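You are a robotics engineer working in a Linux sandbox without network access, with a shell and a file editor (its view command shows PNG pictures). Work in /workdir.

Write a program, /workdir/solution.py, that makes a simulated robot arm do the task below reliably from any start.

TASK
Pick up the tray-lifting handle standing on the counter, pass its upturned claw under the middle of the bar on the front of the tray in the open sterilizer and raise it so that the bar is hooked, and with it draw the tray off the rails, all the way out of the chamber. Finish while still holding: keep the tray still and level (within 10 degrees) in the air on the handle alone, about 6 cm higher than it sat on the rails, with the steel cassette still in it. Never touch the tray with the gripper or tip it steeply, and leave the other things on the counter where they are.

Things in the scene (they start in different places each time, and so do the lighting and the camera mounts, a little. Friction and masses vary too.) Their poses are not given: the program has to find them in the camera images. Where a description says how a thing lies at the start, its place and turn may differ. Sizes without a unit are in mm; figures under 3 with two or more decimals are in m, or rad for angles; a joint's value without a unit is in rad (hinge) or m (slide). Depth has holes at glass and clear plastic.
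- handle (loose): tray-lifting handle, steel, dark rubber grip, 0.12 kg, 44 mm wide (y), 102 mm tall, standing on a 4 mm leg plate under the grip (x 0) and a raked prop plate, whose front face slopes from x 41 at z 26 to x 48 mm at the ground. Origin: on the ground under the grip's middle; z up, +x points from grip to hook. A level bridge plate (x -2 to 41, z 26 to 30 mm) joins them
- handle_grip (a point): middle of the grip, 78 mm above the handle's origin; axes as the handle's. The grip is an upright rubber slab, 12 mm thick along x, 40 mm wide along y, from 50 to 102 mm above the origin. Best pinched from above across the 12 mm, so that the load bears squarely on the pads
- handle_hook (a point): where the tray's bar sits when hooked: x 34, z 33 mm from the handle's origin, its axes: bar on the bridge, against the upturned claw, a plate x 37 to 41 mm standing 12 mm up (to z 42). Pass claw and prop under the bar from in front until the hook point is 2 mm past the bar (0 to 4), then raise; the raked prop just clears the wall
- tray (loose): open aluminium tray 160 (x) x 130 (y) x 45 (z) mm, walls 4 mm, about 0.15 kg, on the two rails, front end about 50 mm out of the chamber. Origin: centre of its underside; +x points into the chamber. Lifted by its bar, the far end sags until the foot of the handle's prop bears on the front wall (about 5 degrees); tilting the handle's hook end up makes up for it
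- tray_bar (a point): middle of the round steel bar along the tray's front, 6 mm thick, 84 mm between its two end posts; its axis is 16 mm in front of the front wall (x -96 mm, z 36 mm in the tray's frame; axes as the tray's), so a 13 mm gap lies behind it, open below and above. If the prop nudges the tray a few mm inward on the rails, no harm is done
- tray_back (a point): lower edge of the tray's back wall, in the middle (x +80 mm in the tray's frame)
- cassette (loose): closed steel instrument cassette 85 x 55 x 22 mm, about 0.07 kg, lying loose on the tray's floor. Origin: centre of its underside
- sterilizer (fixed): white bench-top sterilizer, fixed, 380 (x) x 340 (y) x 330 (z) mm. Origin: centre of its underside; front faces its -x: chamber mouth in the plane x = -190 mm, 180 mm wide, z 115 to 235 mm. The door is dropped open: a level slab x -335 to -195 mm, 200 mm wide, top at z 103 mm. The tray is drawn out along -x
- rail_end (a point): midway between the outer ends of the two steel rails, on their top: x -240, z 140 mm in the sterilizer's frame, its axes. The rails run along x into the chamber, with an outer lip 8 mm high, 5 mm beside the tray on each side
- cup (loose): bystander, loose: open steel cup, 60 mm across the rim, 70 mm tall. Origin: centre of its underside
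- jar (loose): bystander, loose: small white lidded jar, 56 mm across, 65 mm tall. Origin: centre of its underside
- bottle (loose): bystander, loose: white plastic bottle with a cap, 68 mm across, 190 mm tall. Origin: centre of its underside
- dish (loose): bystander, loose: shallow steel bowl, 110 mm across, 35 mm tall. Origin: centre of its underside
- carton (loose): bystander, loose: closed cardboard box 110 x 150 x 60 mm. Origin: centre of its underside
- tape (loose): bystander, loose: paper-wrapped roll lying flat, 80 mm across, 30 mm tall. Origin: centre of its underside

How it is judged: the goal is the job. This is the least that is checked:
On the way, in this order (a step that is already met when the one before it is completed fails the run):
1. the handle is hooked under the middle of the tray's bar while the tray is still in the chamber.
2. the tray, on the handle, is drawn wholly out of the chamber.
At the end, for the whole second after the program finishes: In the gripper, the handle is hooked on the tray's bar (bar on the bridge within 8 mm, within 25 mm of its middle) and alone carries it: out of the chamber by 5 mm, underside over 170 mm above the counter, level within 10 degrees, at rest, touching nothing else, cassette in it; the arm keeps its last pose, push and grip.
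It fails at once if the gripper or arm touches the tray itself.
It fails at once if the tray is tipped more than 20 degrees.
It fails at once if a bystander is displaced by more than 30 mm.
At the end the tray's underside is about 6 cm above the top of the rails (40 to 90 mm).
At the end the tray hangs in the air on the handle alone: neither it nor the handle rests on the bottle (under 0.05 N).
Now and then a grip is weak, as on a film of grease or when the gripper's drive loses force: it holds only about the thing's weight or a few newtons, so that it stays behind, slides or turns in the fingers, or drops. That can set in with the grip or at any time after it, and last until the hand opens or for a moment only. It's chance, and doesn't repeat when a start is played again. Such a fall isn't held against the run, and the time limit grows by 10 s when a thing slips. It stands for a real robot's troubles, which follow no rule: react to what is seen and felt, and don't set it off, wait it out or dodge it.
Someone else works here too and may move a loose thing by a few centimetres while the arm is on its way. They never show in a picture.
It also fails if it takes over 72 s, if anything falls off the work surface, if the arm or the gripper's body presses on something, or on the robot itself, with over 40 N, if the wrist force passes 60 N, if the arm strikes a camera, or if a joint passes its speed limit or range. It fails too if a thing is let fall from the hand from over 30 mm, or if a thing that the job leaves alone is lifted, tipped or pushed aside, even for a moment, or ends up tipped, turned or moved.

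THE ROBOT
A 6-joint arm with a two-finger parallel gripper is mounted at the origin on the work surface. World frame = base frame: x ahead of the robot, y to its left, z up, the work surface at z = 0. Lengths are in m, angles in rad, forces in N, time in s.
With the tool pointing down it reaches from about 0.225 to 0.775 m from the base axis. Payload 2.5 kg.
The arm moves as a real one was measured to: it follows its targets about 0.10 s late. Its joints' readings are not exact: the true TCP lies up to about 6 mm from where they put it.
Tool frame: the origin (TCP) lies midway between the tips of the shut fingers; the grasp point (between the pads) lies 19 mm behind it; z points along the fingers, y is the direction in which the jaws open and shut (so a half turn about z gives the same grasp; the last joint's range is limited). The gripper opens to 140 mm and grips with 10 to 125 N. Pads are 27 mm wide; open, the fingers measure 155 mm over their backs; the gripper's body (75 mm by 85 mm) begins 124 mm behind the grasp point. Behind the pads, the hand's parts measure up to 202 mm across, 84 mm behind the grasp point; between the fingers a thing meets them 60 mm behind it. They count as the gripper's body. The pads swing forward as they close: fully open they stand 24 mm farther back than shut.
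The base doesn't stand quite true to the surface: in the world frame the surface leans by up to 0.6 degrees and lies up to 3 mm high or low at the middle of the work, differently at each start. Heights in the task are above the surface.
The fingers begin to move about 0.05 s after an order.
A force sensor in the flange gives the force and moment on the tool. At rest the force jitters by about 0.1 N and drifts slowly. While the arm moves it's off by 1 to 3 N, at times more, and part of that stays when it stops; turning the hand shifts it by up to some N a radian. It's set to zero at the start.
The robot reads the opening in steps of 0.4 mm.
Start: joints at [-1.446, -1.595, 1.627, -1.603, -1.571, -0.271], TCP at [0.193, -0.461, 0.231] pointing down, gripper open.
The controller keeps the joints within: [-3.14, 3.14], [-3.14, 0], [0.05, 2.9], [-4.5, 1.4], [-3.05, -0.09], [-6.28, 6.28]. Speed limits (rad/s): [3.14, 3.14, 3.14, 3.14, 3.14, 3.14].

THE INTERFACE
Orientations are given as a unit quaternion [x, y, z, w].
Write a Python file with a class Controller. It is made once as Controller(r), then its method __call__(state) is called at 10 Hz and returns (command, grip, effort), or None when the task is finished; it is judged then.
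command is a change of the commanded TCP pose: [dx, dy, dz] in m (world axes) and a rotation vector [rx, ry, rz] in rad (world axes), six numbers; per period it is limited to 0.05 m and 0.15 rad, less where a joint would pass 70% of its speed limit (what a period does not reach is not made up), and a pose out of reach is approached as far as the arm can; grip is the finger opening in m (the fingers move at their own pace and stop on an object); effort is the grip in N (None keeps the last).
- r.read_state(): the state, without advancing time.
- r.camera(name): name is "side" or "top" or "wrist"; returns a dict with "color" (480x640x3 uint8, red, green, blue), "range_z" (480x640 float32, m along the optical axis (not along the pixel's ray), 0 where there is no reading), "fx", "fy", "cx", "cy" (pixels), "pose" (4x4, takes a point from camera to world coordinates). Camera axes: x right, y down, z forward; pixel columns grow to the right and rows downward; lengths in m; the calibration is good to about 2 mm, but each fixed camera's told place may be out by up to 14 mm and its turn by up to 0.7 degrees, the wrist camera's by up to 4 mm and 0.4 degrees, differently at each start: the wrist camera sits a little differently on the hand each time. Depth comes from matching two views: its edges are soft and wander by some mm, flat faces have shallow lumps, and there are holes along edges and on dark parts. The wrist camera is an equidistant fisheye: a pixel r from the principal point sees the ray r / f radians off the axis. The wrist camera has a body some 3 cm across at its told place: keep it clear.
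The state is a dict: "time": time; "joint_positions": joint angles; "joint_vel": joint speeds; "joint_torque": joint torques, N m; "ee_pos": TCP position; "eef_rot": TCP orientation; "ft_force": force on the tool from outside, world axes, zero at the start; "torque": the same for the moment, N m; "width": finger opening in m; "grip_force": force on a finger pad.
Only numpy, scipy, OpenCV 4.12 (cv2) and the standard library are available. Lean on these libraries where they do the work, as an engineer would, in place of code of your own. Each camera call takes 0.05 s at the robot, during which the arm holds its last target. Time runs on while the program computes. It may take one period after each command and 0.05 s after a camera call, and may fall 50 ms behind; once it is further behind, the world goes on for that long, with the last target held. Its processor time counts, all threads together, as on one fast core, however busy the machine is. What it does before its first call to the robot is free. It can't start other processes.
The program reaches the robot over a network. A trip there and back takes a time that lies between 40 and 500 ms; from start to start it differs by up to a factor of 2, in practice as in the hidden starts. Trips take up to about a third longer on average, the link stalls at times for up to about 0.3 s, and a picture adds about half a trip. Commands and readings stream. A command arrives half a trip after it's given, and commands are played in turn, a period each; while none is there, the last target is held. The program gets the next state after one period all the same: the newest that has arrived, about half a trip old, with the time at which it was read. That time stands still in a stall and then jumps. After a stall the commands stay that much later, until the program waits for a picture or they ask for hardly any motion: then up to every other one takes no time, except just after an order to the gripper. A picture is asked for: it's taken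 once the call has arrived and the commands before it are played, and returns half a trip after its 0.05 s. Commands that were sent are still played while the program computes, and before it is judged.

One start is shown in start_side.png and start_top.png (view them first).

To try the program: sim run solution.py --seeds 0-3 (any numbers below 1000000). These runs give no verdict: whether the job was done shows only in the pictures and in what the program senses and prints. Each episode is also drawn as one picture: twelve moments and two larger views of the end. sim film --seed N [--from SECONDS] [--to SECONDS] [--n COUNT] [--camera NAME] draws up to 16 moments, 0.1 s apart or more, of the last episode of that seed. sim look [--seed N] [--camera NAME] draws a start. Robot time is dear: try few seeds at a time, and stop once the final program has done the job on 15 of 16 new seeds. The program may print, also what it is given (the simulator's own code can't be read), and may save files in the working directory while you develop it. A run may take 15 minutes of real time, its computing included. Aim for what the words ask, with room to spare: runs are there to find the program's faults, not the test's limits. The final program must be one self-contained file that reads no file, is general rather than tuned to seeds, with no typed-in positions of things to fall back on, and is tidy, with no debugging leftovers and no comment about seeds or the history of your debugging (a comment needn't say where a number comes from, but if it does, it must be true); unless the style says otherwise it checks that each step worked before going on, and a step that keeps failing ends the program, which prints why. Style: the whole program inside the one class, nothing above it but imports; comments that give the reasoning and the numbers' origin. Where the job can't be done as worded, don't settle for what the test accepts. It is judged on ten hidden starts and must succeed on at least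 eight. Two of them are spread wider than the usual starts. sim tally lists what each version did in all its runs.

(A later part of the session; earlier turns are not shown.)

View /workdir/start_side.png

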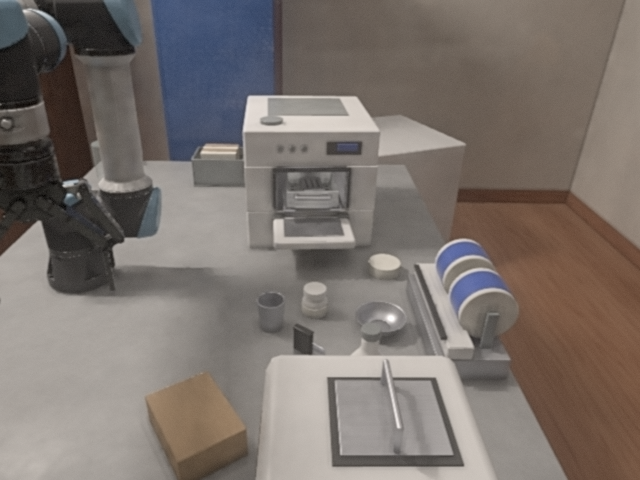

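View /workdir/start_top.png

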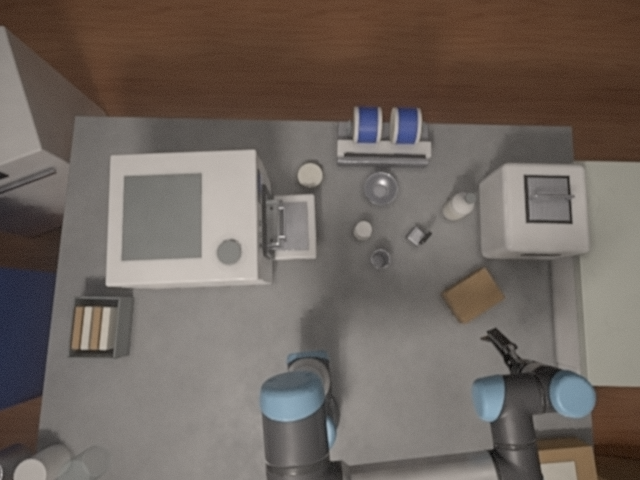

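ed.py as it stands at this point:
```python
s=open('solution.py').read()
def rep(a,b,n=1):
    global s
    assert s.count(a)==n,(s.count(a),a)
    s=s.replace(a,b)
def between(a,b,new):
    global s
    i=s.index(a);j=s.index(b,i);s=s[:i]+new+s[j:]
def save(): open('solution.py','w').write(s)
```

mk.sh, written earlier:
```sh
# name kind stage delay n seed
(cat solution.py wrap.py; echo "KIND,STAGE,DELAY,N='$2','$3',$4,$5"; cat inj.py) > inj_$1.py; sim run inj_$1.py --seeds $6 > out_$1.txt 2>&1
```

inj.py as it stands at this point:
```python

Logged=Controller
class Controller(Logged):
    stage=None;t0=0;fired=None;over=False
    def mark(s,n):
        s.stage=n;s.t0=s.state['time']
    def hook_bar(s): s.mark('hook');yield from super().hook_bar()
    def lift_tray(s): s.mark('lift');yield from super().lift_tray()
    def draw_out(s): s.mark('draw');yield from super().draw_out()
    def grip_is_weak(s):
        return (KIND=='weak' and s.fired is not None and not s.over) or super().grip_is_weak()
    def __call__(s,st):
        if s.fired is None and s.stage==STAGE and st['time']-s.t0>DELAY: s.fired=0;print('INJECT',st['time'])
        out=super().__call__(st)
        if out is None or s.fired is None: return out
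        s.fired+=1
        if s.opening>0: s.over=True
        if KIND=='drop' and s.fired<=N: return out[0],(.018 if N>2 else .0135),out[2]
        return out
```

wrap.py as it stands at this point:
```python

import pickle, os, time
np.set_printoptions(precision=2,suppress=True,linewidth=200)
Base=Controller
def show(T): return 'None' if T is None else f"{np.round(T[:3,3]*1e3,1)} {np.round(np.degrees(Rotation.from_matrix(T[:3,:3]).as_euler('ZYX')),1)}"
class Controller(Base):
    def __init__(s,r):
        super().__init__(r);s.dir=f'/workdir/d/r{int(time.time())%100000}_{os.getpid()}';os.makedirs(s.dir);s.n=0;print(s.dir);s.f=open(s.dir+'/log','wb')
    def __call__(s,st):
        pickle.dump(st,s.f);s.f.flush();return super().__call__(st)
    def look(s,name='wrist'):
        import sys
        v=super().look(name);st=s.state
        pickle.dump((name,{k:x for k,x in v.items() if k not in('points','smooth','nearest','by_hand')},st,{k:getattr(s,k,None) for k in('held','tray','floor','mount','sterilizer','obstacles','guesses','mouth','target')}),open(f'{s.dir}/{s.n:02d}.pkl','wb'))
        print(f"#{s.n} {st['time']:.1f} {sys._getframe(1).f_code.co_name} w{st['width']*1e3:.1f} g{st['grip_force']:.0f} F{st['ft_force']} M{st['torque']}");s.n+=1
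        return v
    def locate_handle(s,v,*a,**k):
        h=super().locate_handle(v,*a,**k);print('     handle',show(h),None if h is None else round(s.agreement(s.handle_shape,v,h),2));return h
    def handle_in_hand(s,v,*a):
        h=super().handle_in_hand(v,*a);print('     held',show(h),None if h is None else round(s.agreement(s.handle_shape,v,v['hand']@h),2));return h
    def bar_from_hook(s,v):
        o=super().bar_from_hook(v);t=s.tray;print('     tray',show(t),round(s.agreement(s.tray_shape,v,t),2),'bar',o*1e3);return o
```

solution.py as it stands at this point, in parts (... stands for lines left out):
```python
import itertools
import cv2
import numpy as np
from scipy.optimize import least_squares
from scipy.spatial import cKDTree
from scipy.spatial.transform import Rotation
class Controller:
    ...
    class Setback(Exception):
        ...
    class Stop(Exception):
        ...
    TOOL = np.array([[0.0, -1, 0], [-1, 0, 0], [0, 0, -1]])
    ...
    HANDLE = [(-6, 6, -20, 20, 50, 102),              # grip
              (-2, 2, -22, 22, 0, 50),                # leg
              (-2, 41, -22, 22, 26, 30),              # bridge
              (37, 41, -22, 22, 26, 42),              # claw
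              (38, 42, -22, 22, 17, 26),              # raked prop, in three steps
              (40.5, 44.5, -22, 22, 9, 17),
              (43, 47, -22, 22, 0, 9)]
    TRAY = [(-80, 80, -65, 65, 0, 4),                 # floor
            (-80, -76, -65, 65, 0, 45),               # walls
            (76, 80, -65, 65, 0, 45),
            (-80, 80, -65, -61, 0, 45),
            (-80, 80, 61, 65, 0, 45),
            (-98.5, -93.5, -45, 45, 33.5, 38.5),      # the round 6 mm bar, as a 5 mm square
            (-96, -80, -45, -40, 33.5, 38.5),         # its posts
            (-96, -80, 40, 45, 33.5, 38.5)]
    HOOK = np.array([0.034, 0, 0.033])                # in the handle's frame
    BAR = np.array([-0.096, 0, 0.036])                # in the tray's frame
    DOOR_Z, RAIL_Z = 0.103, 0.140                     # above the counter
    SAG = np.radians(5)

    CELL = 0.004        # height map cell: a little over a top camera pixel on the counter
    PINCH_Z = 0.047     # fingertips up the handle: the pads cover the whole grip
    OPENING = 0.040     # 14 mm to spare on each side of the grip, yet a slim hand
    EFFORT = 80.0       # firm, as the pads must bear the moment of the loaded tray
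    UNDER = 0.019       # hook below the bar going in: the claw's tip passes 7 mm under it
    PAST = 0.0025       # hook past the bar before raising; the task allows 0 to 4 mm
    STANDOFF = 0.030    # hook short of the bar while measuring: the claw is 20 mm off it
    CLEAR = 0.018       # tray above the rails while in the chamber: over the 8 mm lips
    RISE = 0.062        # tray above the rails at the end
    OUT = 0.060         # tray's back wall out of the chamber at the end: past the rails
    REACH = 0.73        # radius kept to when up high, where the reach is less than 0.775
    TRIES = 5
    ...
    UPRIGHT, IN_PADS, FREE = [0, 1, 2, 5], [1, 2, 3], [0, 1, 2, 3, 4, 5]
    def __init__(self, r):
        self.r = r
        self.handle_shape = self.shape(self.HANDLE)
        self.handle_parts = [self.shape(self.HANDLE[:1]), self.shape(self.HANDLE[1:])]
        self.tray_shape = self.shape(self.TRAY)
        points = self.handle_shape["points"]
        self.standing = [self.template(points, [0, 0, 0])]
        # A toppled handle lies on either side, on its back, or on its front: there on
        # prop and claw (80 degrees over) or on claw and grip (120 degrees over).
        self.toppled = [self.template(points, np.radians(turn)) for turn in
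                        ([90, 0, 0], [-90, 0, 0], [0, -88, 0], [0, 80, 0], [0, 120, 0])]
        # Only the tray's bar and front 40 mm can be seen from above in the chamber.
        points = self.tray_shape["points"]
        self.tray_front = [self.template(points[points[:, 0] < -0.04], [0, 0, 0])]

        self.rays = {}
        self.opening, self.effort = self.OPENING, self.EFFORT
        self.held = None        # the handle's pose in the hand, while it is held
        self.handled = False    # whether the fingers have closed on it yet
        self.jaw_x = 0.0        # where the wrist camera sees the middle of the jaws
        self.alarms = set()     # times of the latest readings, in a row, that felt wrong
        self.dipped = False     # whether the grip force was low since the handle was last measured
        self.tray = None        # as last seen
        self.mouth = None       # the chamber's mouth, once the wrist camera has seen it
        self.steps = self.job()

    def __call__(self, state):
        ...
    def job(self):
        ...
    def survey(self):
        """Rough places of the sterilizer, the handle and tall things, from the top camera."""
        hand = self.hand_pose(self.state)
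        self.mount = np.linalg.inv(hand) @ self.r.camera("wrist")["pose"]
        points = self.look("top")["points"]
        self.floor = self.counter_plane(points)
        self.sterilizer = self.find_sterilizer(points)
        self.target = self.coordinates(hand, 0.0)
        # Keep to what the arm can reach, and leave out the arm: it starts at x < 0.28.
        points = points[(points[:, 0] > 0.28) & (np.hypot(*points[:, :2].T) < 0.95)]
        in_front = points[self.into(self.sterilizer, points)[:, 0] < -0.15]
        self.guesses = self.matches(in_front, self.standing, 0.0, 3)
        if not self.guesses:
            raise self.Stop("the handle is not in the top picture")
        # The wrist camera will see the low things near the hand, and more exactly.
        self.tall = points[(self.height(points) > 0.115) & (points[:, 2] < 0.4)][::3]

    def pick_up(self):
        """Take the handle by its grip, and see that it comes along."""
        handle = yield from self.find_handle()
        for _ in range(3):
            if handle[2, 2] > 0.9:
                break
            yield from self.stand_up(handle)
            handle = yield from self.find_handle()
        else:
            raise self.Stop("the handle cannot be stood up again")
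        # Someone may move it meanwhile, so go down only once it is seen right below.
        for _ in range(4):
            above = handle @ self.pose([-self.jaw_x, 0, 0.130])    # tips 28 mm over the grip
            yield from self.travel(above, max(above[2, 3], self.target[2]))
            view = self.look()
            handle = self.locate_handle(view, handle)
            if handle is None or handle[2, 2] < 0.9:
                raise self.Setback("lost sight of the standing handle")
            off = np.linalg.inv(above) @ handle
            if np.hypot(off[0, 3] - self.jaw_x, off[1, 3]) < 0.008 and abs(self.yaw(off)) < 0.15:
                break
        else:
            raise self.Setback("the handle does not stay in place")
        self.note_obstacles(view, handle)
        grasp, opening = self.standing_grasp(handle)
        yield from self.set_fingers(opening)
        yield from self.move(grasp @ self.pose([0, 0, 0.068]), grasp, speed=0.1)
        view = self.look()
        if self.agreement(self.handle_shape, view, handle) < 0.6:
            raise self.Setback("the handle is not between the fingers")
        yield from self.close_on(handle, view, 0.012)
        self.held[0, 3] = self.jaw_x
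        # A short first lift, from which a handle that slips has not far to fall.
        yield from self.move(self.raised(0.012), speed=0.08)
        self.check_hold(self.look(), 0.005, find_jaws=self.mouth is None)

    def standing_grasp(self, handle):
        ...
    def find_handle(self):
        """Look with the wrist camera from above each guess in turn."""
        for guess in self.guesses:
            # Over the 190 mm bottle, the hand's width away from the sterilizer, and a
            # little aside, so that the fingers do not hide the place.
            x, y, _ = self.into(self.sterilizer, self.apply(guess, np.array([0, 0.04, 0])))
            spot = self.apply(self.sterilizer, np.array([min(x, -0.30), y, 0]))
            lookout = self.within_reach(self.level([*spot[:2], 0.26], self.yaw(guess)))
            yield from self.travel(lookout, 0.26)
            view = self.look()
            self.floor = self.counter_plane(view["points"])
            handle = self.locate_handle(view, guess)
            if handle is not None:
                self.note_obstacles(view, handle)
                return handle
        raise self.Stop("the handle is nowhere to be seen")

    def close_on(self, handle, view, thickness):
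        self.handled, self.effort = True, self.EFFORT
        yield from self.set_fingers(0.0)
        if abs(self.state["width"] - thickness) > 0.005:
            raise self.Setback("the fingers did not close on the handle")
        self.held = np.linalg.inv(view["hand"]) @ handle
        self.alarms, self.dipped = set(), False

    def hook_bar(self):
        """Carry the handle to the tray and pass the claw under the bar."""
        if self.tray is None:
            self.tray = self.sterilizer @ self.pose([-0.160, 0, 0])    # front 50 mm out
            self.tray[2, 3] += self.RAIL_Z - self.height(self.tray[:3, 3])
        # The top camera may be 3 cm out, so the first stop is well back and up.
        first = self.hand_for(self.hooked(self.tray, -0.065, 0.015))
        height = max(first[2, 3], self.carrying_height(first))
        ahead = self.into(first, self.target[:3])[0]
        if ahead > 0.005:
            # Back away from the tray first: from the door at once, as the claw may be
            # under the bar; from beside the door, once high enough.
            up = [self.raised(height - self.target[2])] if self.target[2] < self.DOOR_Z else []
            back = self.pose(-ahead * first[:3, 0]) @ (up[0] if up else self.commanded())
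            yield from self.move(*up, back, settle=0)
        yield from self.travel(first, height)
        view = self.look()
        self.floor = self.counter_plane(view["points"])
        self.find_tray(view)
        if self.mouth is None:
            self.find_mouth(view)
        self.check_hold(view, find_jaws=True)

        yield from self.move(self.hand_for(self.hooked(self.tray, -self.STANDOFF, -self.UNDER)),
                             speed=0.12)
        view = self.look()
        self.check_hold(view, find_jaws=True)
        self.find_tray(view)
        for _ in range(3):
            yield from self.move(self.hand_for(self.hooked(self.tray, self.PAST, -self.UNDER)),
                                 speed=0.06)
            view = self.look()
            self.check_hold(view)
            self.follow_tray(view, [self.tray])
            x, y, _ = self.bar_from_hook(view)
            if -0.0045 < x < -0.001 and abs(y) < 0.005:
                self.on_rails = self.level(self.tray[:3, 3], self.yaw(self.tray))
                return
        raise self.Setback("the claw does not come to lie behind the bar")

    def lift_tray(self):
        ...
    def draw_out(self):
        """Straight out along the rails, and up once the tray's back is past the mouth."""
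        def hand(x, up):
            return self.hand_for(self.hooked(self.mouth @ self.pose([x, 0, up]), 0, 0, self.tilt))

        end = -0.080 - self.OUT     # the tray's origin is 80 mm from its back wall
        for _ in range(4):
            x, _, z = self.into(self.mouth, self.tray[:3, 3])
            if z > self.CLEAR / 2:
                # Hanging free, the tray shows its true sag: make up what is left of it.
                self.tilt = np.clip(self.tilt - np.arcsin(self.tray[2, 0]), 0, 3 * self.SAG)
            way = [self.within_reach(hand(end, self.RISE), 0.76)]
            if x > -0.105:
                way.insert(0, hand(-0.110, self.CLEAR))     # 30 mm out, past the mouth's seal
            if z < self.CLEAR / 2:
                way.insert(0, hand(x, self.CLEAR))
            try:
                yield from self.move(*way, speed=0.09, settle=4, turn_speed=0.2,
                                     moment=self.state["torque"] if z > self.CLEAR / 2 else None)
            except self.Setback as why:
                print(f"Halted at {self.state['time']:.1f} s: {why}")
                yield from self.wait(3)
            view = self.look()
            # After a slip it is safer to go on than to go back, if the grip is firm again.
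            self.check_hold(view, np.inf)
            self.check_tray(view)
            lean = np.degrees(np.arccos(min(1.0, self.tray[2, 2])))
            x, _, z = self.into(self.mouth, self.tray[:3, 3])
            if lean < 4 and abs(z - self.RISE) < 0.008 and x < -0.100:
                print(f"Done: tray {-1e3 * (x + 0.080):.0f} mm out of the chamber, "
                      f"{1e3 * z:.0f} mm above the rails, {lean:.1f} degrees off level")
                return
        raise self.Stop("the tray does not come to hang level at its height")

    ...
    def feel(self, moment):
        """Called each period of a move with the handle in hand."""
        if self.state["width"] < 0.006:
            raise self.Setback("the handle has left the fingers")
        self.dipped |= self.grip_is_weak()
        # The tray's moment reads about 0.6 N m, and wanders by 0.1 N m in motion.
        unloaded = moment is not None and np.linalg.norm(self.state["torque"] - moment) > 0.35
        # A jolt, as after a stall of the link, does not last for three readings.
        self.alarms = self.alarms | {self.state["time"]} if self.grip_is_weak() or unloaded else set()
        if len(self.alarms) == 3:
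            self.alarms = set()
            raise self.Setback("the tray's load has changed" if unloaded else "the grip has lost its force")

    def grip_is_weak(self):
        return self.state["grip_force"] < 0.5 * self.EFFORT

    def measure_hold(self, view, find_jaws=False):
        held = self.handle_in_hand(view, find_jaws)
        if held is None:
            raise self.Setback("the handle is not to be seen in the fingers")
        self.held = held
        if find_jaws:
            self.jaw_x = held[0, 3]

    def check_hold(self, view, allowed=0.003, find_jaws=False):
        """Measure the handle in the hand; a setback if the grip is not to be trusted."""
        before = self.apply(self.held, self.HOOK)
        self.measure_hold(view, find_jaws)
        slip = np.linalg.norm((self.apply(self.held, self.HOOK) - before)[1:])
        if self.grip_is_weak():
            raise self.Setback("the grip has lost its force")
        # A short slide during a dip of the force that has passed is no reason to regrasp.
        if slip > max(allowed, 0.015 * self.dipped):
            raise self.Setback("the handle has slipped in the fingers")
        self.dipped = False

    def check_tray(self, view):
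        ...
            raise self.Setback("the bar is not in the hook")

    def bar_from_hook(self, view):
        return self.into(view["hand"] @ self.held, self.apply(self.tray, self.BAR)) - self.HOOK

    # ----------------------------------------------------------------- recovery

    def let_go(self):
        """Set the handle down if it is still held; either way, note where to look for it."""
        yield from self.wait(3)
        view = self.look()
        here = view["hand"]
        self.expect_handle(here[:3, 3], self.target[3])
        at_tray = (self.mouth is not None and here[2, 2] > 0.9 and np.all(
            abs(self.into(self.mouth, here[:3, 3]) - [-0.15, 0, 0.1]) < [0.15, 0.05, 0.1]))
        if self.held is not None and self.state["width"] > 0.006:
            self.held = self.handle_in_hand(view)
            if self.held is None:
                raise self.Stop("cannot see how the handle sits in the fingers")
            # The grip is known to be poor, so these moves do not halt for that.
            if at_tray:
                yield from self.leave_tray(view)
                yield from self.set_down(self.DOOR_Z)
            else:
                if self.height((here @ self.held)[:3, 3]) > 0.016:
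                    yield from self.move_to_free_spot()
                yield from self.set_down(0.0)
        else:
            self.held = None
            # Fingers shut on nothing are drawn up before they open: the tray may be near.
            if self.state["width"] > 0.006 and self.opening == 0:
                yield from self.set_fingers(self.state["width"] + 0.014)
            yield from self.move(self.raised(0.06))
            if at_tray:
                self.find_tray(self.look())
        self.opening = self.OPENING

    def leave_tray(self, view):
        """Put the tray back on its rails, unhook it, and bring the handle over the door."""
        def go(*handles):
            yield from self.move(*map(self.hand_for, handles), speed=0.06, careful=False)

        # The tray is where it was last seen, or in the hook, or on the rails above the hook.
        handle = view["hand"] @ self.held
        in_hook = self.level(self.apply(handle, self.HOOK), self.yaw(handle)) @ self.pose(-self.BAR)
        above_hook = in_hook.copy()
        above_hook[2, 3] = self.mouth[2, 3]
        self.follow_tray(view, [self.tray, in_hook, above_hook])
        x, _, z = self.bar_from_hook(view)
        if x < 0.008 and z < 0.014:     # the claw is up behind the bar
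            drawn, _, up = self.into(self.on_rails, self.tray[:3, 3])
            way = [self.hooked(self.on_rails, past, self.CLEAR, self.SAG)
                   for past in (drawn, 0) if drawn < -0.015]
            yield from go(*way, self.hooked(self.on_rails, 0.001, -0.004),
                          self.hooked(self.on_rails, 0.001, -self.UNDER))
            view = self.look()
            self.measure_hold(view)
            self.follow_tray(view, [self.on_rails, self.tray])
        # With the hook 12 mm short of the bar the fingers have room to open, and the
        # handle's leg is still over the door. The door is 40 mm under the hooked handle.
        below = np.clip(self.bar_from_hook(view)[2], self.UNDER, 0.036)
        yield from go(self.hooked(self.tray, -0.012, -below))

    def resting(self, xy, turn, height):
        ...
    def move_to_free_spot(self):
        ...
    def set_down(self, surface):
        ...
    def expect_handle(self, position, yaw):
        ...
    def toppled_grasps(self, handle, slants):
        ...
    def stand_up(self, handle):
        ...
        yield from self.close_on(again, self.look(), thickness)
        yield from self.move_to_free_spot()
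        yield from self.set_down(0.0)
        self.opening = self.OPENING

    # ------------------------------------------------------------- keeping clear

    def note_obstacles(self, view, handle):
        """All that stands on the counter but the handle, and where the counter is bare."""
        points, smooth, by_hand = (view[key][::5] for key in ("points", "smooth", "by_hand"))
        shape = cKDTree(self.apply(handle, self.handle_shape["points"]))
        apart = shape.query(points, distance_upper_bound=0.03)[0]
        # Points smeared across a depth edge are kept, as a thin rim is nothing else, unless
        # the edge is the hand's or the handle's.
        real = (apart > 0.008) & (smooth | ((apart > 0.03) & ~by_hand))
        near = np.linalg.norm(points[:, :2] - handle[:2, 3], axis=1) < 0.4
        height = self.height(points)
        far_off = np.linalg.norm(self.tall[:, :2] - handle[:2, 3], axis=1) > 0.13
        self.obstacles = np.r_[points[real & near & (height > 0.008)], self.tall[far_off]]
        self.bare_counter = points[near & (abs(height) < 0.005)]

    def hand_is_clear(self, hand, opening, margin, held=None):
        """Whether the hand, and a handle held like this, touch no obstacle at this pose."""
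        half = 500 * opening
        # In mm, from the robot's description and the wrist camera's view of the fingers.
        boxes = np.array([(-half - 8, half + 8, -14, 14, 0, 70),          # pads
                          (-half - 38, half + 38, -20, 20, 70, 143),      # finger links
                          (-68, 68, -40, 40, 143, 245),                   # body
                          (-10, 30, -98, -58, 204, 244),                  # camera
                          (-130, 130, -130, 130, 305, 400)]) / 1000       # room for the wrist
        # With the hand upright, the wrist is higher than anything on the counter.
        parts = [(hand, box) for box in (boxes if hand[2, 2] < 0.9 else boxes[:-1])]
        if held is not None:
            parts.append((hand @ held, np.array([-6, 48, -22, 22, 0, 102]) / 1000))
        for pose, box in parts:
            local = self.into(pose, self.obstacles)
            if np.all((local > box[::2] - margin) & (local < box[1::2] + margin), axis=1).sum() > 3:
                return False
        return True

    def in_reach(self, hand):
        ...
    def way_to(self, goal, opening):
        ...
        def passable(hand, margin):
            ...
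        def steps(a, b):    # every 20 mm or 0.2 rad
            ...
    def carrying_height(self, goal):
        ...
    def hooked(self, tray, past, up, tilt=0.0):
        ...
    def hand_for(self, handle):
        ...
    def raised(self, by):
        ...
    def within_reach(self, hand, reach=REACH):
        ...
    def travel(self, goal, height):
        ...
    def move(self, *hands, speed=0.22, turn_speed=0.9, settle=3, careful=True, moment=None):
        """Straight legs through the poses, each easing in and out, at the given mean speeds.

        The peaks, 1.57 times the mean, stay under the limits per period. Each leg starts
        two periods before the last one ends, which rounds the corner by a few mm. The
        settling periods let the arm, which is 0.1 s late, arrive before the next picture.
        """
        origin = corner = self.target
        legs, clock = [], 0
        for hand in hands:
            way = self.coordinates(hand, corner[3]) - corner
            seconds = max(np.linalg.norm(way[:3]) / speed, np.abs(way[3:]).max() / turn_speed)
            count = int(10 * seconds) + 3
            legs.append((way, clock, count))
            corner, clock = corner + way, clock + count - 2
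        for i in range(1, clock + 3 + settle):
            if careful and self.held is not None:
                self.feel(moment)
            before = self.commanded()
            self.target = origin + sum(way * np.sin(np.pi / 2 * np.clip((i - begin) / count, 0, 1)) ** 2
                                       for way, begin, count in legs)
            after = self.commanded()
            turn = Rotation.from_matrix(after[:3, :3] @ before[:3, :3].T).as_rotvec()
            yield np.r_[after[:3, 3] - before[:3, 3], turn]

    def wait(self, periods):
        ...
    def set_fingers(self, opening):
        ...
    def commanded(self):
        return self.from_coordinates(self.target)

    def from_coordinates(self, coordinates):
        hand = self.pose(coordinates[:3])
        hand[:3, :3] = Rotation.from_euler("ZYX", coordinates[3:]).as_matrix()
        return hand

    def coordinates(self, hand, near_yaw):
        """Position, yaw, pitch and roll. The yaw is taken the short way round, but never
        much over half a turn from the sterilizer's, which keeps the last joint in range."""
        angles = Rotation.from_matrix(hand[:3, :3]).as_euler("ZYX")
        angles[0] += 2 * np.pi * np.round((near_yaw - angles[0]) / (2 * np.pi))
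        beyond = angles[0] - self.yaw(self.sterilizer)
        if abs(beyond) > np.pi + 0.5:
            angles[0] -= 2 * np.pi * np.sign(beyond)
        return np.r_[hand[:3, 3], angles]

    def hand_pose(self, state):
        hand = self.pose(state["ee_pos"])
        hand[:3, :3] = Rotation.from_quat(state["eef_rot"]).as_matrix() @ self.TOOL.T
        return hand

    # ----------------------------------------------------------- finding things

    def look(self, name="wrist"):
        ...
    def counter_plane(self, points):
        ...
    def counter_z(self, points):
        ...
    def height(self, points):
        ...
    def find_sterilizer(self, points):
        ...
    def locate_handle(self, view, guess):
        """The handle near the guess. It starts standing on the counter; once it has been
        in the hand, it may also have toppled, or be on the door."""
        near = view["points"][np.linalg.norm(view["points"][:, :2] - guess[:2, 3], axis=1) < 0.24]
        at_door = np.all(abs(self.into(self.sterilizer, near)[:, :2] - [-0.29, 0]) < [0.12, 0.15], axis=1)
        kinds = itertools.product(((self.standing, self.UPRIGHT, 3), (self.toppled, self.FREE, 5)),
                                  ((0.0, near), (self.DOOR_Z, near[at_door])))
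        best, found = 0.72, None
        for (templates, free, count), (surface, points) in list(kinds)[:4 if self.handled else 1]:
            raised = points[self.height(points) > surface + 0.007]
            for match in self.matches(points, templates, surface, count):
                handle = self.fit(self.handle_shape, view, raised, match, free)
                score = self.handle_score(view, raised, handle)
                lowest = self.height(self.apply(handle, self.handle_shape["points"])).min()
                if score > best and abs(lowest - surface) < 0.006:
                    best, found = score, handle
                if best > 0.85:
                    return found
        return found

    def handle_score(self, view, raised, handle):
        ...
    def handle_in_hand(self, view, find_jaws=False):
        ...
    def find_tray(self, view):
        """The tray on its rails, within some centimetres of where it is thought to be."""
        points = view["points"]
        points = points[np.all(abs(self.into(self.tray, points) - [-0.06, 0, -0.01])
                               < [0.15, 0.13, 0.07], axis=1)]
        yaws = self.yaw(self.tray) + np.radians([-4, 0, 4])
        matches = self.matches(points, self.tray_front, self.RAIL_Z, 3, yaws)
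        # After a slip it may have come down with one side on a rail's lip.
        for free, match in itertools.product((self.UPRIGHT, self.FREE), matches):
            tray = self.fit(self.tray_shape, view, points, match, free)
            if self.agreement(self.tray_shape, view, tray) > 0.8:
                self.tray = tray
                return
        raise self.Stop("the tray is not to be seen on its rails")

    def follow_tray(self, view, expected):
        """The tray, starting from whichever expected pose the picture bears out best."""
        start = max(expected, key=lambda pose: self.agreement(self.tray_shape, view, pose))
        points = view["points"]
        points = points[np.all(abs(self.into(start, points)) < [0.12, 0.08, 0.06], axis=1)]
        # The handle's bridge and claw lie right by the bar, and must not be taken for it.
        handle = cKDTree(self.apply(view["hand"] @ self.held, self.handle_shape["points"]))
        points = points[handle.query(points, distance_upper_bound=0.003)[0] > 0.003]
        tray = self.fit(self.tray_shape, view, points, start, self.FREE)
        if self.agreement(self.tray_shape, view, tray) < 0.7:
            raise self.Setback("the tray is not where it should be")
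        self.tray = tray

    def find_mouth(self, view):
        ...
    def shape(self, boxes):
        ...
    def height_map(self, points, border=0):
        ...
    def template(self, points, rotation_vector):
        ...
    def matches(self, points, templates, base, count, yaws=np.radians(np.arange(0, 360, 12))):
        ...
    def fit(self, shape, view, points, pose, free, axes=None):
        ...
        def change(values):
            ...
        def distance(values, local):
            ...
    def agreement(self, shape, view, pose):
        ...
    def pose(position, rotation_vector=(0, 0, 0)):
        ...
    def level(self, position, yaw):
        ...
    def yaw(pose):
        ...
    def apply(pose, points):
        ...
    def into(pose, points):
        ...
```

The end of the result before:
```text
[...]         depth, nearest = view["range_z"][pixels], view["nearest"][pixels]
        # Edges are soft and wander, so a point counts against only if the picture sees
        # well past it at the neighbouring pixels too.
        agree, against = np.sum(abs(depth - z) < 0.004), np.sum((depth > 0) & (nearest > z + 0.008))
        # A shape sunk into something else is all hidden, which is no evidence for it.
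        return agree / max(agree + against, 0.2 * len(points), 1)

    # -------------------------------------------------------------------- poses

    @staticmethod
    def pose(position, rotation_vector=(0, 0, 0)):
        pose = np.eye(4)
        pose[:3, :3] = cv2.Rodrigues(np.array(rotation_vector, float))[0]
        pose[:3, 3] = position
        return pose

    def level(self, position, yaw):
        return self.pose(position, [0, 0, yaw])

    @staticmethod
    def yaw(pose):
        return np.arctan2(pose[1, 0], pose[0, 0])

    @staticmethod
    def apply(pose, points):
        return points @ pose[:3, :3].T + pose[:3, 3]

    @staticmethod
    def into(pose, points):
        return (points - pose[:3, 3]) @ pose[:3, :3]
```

```bash
cd /workdir; python3 - <<'E'
from ed import *
# yaw hysteresis
between("    def coordinates(","    def hand_pose",'''    def coordinates(self, hand, near_yaw):
        """Position, yaw, pitch and roll. The yaw is taken the short way round, but never
        much over half a turn from the sterilizer's, which keeps the last joint in range."""
        angles = Rotation.from_matrix(hand[:3, :3]).as_euler("ZYX")
        angles[0] += 2 * np.pi * np.round((near_yaw - angles[0]) / (2 * np.pi))
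        beyond = angles[0] - self.yaw(self.sterilizer)
        # A small correction gets more room, so that it never becomes a whole turn.
        if abs(beyond) > np.pi + (0.4 if abs(angles[0] - near_yaw) > 0.6 else 1.3):
            angles[0] -= 2 * np.pi * np.sign(beyond)
        return np.r_[hand[:3, 3], angles]

''')
rep("np.abs(way[3:]).max() / turn_speed","np.linalg.norm(way[3:]) / turn_speed")
rep("which rounds the corner by a few mm. The\n        settling","which rounds the corner a little. The\n        settling")
rep('''            self.target = origin + sum(way * np.sin(np.pi / 2 * np.clip((i - begin) / count, 0, 1)) ** 2
                                       for way, begin, count in legs)
''','''            self.target = origin + sum(way * np.sin(np.clip((i - begin) / count, 0, 1) * np.pi / 2) ** 2
                                       for way, begin, count in legs)
''')
# survey and obstacles
between("        # Keep to what the arm can reach","    def pick_up",'''        radius = np.hypot(*points[:, :2].T)
        points = points[(radius > 0.2) & (radius < 0.95)]
        in_front = points[self.into(self.sterilizer, points)[:, 0] < -0.15]
        self.guesses = self.matches(in_front, self.standing, 0.0, 3)
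        if not self.guesses:
            raise self.Stop("the handle is not in the top picture")
        # All that stands on the counter, without the arm, which starts at x < 0.3.
        self.surveyed = points[(points[:, 0] > 0.3) & (self.height(points) > 0.02)][::3]

''')
rep("the sterilizer, the handle and tall things, from","the sterilizer, the handle and all else, from")
rep('''        self.note_obstacles(view, handle)
        grasp, opening''','''        self.obstacles = np.r_[self.obstacles, self.obstacles_in(view, handle)]
        grasp, opening''')
rep('''                self.note_obstacles(view, handle)
''','''                # Close by, only the wrist camera is exact enough; farther off it has gaps.
                far_off = np.linalg.norm(self.surveyed[:, :2] - handle[:2, 3], axis=1) > 0.13
                self.obstacles = np.r_[self.obstacles_in(view, handle), self.surveyed[far_off]]
                self.bare_counter = view["points"][abs(self.height(view["points"])) < 0.005][::10]
''')
between("    def note_obstacles","    def hand_is_clear",'''    def obstacles_in(self, view, handle):
        """Points of all that stands on the counter round the handle."""
        points, smooth, by_hand = (view[key][::5] for key in ("points", "smooth", "by_hand"))
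        shape = cKDTree(self.apply(handle, self.handle_shape["points"]))
        apart = shape.query(points, distance_upper_bound=0.03)[0]
        # Points smeared across a depth edge are kept, as a thin rim is nothing else, unless
        # the edge is the hand's or the handle's.
        real = (apart > 0.008) & (smooth | ((apart > 0.03) & ~by_hand))
        near = np.linalg.norm(points[:, :2] - handle[:2, 3], axis=1) < 0.4
        return points[real & near & (self.height(points) > 0.008)]

''')
# stage flags
rep('''        self.handled = False    # whether the fingers have closed on it yet
''','''        self.picked_at = None   # where the fingers last closed on it
        self.at_tray = False    # whether it has been brought to the tray since
''')
rep("self.handled, self.effort = True, self.EFFORT","self.picked_at, self.effort = handle[:3, 3], self.EFFORT")
rep("list(kinds)[:4 if self.handled else 1]","kinds[:1 if self.picked_at is None else 4]")
rep('''        at_door = np.all(abs(self.into(self.sterilizer, near)[:, :2] - [-0.29, 0]) < [0.12, 0.15], axis=1)
        kinds = itertools.product(((self.standing, self.UPRIGHT, 3), (self.toppled, self.FREE, 5)),
                                  ((0.0, near), (self.DOOR_Z, near[at_door])))
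''','''        from_door = abs(self.into(self.sterilizer, near)[:, :2] - [-0.29, 0])
        at_door = near[np.all(from_door < [0.12, 0.15], axis=1)]
        kinds = list(itertools.product(((self.standing, self.UPRIGHT, 3), (self.toppled, self.FREE, 5)),
                                       ((0.0, near), (self.DOOR_Z, at_door))))
''')
rep('''            self.find_mouth(view)
''','''            self.find_mouth(view)
        self.at_tray = True
''')
rep('''                self.on_rails = self.level(self.tray[:3, 3], self.yaw(self.tray))
                return
        raise self.Setback("the claw''','''                return
        raise self.Setback("the claw''')
rep('''                self.tray = tray
                return
''','''                self.tray, self.on_rails = tray, self.level(tray[:3, 3], self.yaw(tray))
                return
''')
between("    def let_go(self):","    def leave_tray",'''    def let_go(self):
        """Set the handle down if it is still held; either way, note where to look for it."""
        yield from self.wait(3)
        view = self.look()
        self.expect_handle(view["hand"][:3, 3], self.target[3])
        if self.held is not None and self.state["width"] > 0.006:
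            self.held = self.handle_in_hand(view)
            if self.held is None:
                raise self.Stop("cannot see how the handle sits in the fingers")
            # The grip is known to be poor, so these moves do not halt for that.
            if self.at_tray:
                yield from self.leave_tray(view)
                surface = self.DOOR_Z
            elif np.linalg.norm((view["hand"] @ self.held)[:3, 3] - self.picked_at) < 0.02:
                surface = self.DOOR_Z if self.height(self.picked_at) > 0.09 else 0.0
            else:
                yield from self.move_to_free_spot()
                surface = 0.0
            yield from self.set_down(surface)
        else:
            self.held = None
            # Fingers shut on nothing are drawn up before they open: the tray may be near.
            if self.state["width"] > 0.006 and self.opening == 0:
                yield from self.set_fingers(self.state["width"] + 0.014)
            yield from self.move(self.raised(0.06))
            if self.at_tray:
                self.find_tray(self.look())
        self.opening, self.at_tray = self.OPENING, False

''')
rep("drawn, _, up = self.into(self.on_rails, self.tray[:3, 3])","drawn = self.into(self.on_rails, self.tray[:3, 3])[0]")
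# end check
rep('''        for _ in range(4):
            x, _, z = self.into(self.mouth''','''        slid_before = False
        for _ in range(5):
            x, _, z = self.into(self.mouth''')
between("            # After a slip it is safer to go on","        raise self.Stop(\"the tray does not come",'''            slid = self.measure_hold(view) > 0.002
            self.check_tray(view)
            lean = np.degrees(np.arccos(min(1.0, self.tray[2, 2])))
            x, _, z = self.into(self.mouth, self.tray[:3, 3])
            there = lean < 4 and abs(z - self.RISE) < 0.008 and x < -0.100
            if there and not slid:
                print(f"Done: tray {-1e3 * (x + 0.080):.0f} mm out of the chamber, "
                      f"{1e3 * z:.0f} mm above the rails, {lean:.1f} degrees off level")
                return
            # After one slip it is safer to go on than to go back, if the grip is firm again.
            if (slid and slid_before) or (self.grip_is_weak() and not there):
                raise self.Setback("the grip does not hold the tray")
            slid_before = slid
''')
between("    def measure_hold","        if self.grip_is_weak():\n            raise self.Setback(\"the grip has lost",'''    def measure_hold(self, view, find_jaws=False):
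        """Measure the handle in the hand, and tell how far its hook has slid."""
        held = self.handle_in_hand(view, find_jaws)
        if held is None:
            raise self.Setback("the handle is not to be seen in the fingers")
        slid = self.apply(held, self.HOOK) - self.apply(self.held, self.HOOK)
        self.held = held
        if find_jaws:
            self.jaw_x = held[0, 3]
        return np.linalg.norm(slid[1:])

    def check_hold(self, view, allowed=0.003, find_jaws=False):
        """A setback if the grip is not to be trusted with the tray."""
        slip = self.measure_hold(view, find_jaws)
''')
rep('''        self.alarms = self.alarms | {self.state["time"]} if self.grip_is_weak() or unloaded else set()
''','''        wrong = unloaded or self.grip_is_weak()
        self.alarms = self.alarms | {self.state["time"]} if wrong else set()
''')
rep('''            raise self.Setback("the tray's load has changed" if unloaded else "the grip has lost its force")''','''            raise self.Setback("the load has changed" if unloaded else "the grip has lost its force")''')
rep("    SAG = np.radians(5)\n","    SAG = np.radians(5)                               # of the tray, hanging by its bar\n")
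rep('''        self.tray = None        # as last seen
''','''        self.tray = None        # as last seen
        self.on_rails = None    # the tray as last found resting on its rails
''')
save()
E
sed -i "s/'obstacles','guesses',/'obstacles','guesses','picked_at',/" wrap.py; awk 'length>104{print FNR": "length}' solution.py
python3 - <<'E'
s=open('/workdir/inj.py').read()
s=s.replace("        return out\n","        if KIND=='slide' and s.fired<=N: return out[0],out[1],10\n        return out\n",0)
E
sh mk.sh a weak lift 0.5 0 20; sh mk.sh b weak hook 1.4 0 21; cat out_a.txt out_b.txt | grep -v "^     " | cut -c1-130
```

```text
445: 105
seed 20: ran (34.96 s, 2.06 s of it while the program computed)
  peaks (forces smoothed over 0.04 s; joint_speed as a share of its limit): {'wrist_N': 3.87, 'joint_speed': 0.29}; upsets: ['hand
  printed:
    /workdir/d/r19606_32597
    #0 0.3 survey w139.9 g0 F[-0.16  0.05 -0.04] M[-0.   -0.    0.01]
    #1 3.2 find_handle w40.1 g0 F[ 2.16 -0.1   0.36] M[-0.01 -0.   -0.01]
    #2 4.7 pick_up w40.1 g0 F[1.9  0.28 0.46] M[ 0.   -0.   -0.02]
    #3 6.6 pick_up w26.1 g0 F[ 1.92 -0.08  0.81] M[ 0.01  0.01 -0.02]
    #4 7.6 pick_up w10.6 g78 F[ 1.88  0.09 -1.5 ] M[ 0.   -0.01 -0.03]
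    #5 10.7 hook_bar w10.6 g78 F[-4.68 -4.9  -1.17] M[-0.08  0.11 -0.04]
    #6 12.1 hook_bar w10.6 g78 F[-4.89 -5.15 -0.89] M[-0.09  0.11 -0.06]
    #7 13.5 hook_bar w10.6 g78 F[-5.   -5.18 -1.18] M[-0.07  0.11 -0.07]
    INJECT 13.9833
    Setback at 14.2 s: the grip has lost its force
    #8 14.6 let_go w10.6 g78 F[-4.77 -4.57 -1.47] M[-0.11  0.11 -0.06]
    #9 15.7 leave_tray w10.6 g78 F[-5.14 -4.75 -0.43] M[-0.09  0.12 -0.07]
    #10 16.8 set_down w10.6 g78 F[-4.87 -4.36 -0.85] M[-0.08  0.11 -0.07]
    #11 19.9 find_handle w40.1 g0 F[-4.24 -4.48 -0.19] M[-0.04  0.06 -0.05]
    #12 21.2 pick_up w40.1 g0 F[-4.67 -4.95  0.27] M[-0.08  0.08 -0.07]
    #13 23.0 pick_up w40.1 g0 F[-4.57 -4.78  0.45] M[-0.06  0.07 -0.04]
    #14 24.2 pick_up w10.6 g78 F[-4.92 -4.88 -1.77] M[-0.07  0.07 -0.06]
    #15 25.9 hook_bar w10.6 g78 F[-4.72 -4.76 -1.85] M[-0.05  0.1  -0.06]
    #16 27.2 hook_bar w10.6 g78 F[-5.03 -5.05 -1.02] M[-0.07  0.1  -0.06]
    #17 28.6 hook_bar w10.6 g78 F[-4.57 -4.84 -0.66] M[-0.07  0.1  -0.05]
    #18 30.4 lift_tray w10.6 g78 F[-5.48 -4.92 -3.8 ] M[-0.63  0.18 -0.06]
    #19 33.5 draw_out w10.6 g78 F[-4.69 -4.35 -3.68] M[-0.63  0.15 -0.05]
    Done: tray 61 mm out of the chamber, 62 mm above the rails, 0.6 degrees off level
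seed 20 drawn, picture: /workdir/pics/film_27_20.png
1 run
seed 21: ran (33.34 s, 1.35 s of it while the program computed)
  peaks (forces smoothed over 0.04 s; joint_speed as a share of its limit): {'wrist_N': 3.92, 'joint_speed': 0.56}
  printed:
    /workdir/d/r19661_1729
    #0 0.2 survey w139.9 g0 F[-0.01  0.09 -0.02] M[-0.01  0.   -0.  ]
    #1 3.7 find_handle w40.1 g0 F[-1.68 -2.85  0.12] M[ 0.05 -0.01 -0.12]
    #2 5.2 pick_up w40.1 g0 F[-1.38 -2.32  0.61] M[ 0.04 -0.03 -0.09]
    #3 6.8 pick_up w40.1 g0 F[-1.69 -2.66  0.4 ] M[ 0.04 -0.04 -0.11]
    #4 7.9 pick_up w10.6 g78 F[-1.33 -2.16 -1.35] M[ 0.05 -0.   -0.08]
    INJECT 9.3833
    Setback at 9.6 s: the grip has lost its force
    #5 10.0 let_go w10.6 g78 F[-0.5  -2.7  -1.27] M[ 0.07  0.02 -0.09]
    #6 12.2 set_down w10.6 g78 F[-0.78 -2.57 -0.55] M[ 0.06 -0.   -0.11]
    #7 15.6 find_handle w40.1 g0 F[-0.81 -2.55 -0.05] M[ 0.06 -0.01 -0.09]
    #8 17.1 pick_up w40.1 g0 F[-0.8  -2.34  0.53] M[ 0.03 -0.01 -0.09]
    #9 18.8 pick_up w40.1 g0 F[-0.51 -2.83  0.53] M[ 0.04 -0.03 -0.07]
    #10 19.9 pick_up w10.6 g78 F[-0.61 -2.92 -1.42] M[ 0.09  0.03 -0.08]
    #11 24.6 hook_bar w10.6 g78 F[-0.88  0.68 -1.47] M[-0.03 -0.03  0.01]
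    #12 25.9 hook_bar w10.6 g78 F[-0.95  0.49 -0.94] M[-0.02 -0.01  0.01]
    #13 27.3 hook_bar w10.6 g78 F[-1.58  0.35 -1.2 ] M[-0.03 -0.01  0.03]
    #14 28.9 lift_tray w10.6 g78 F[-1.01  0.85 -3.61] M[-0.6   0.13  0.01]
    #15 31.9 draw_out w10.6 g78 F[-1.25  0.82 -3.66] M[-0.62  0.11  0.02]
    Done: tray 60 mm out of the chamber, 62 mm above the rails, 1.0 degrees off level
seed 21 drawn, picture: /workdir/pics/film_28_21.png
1 run
```

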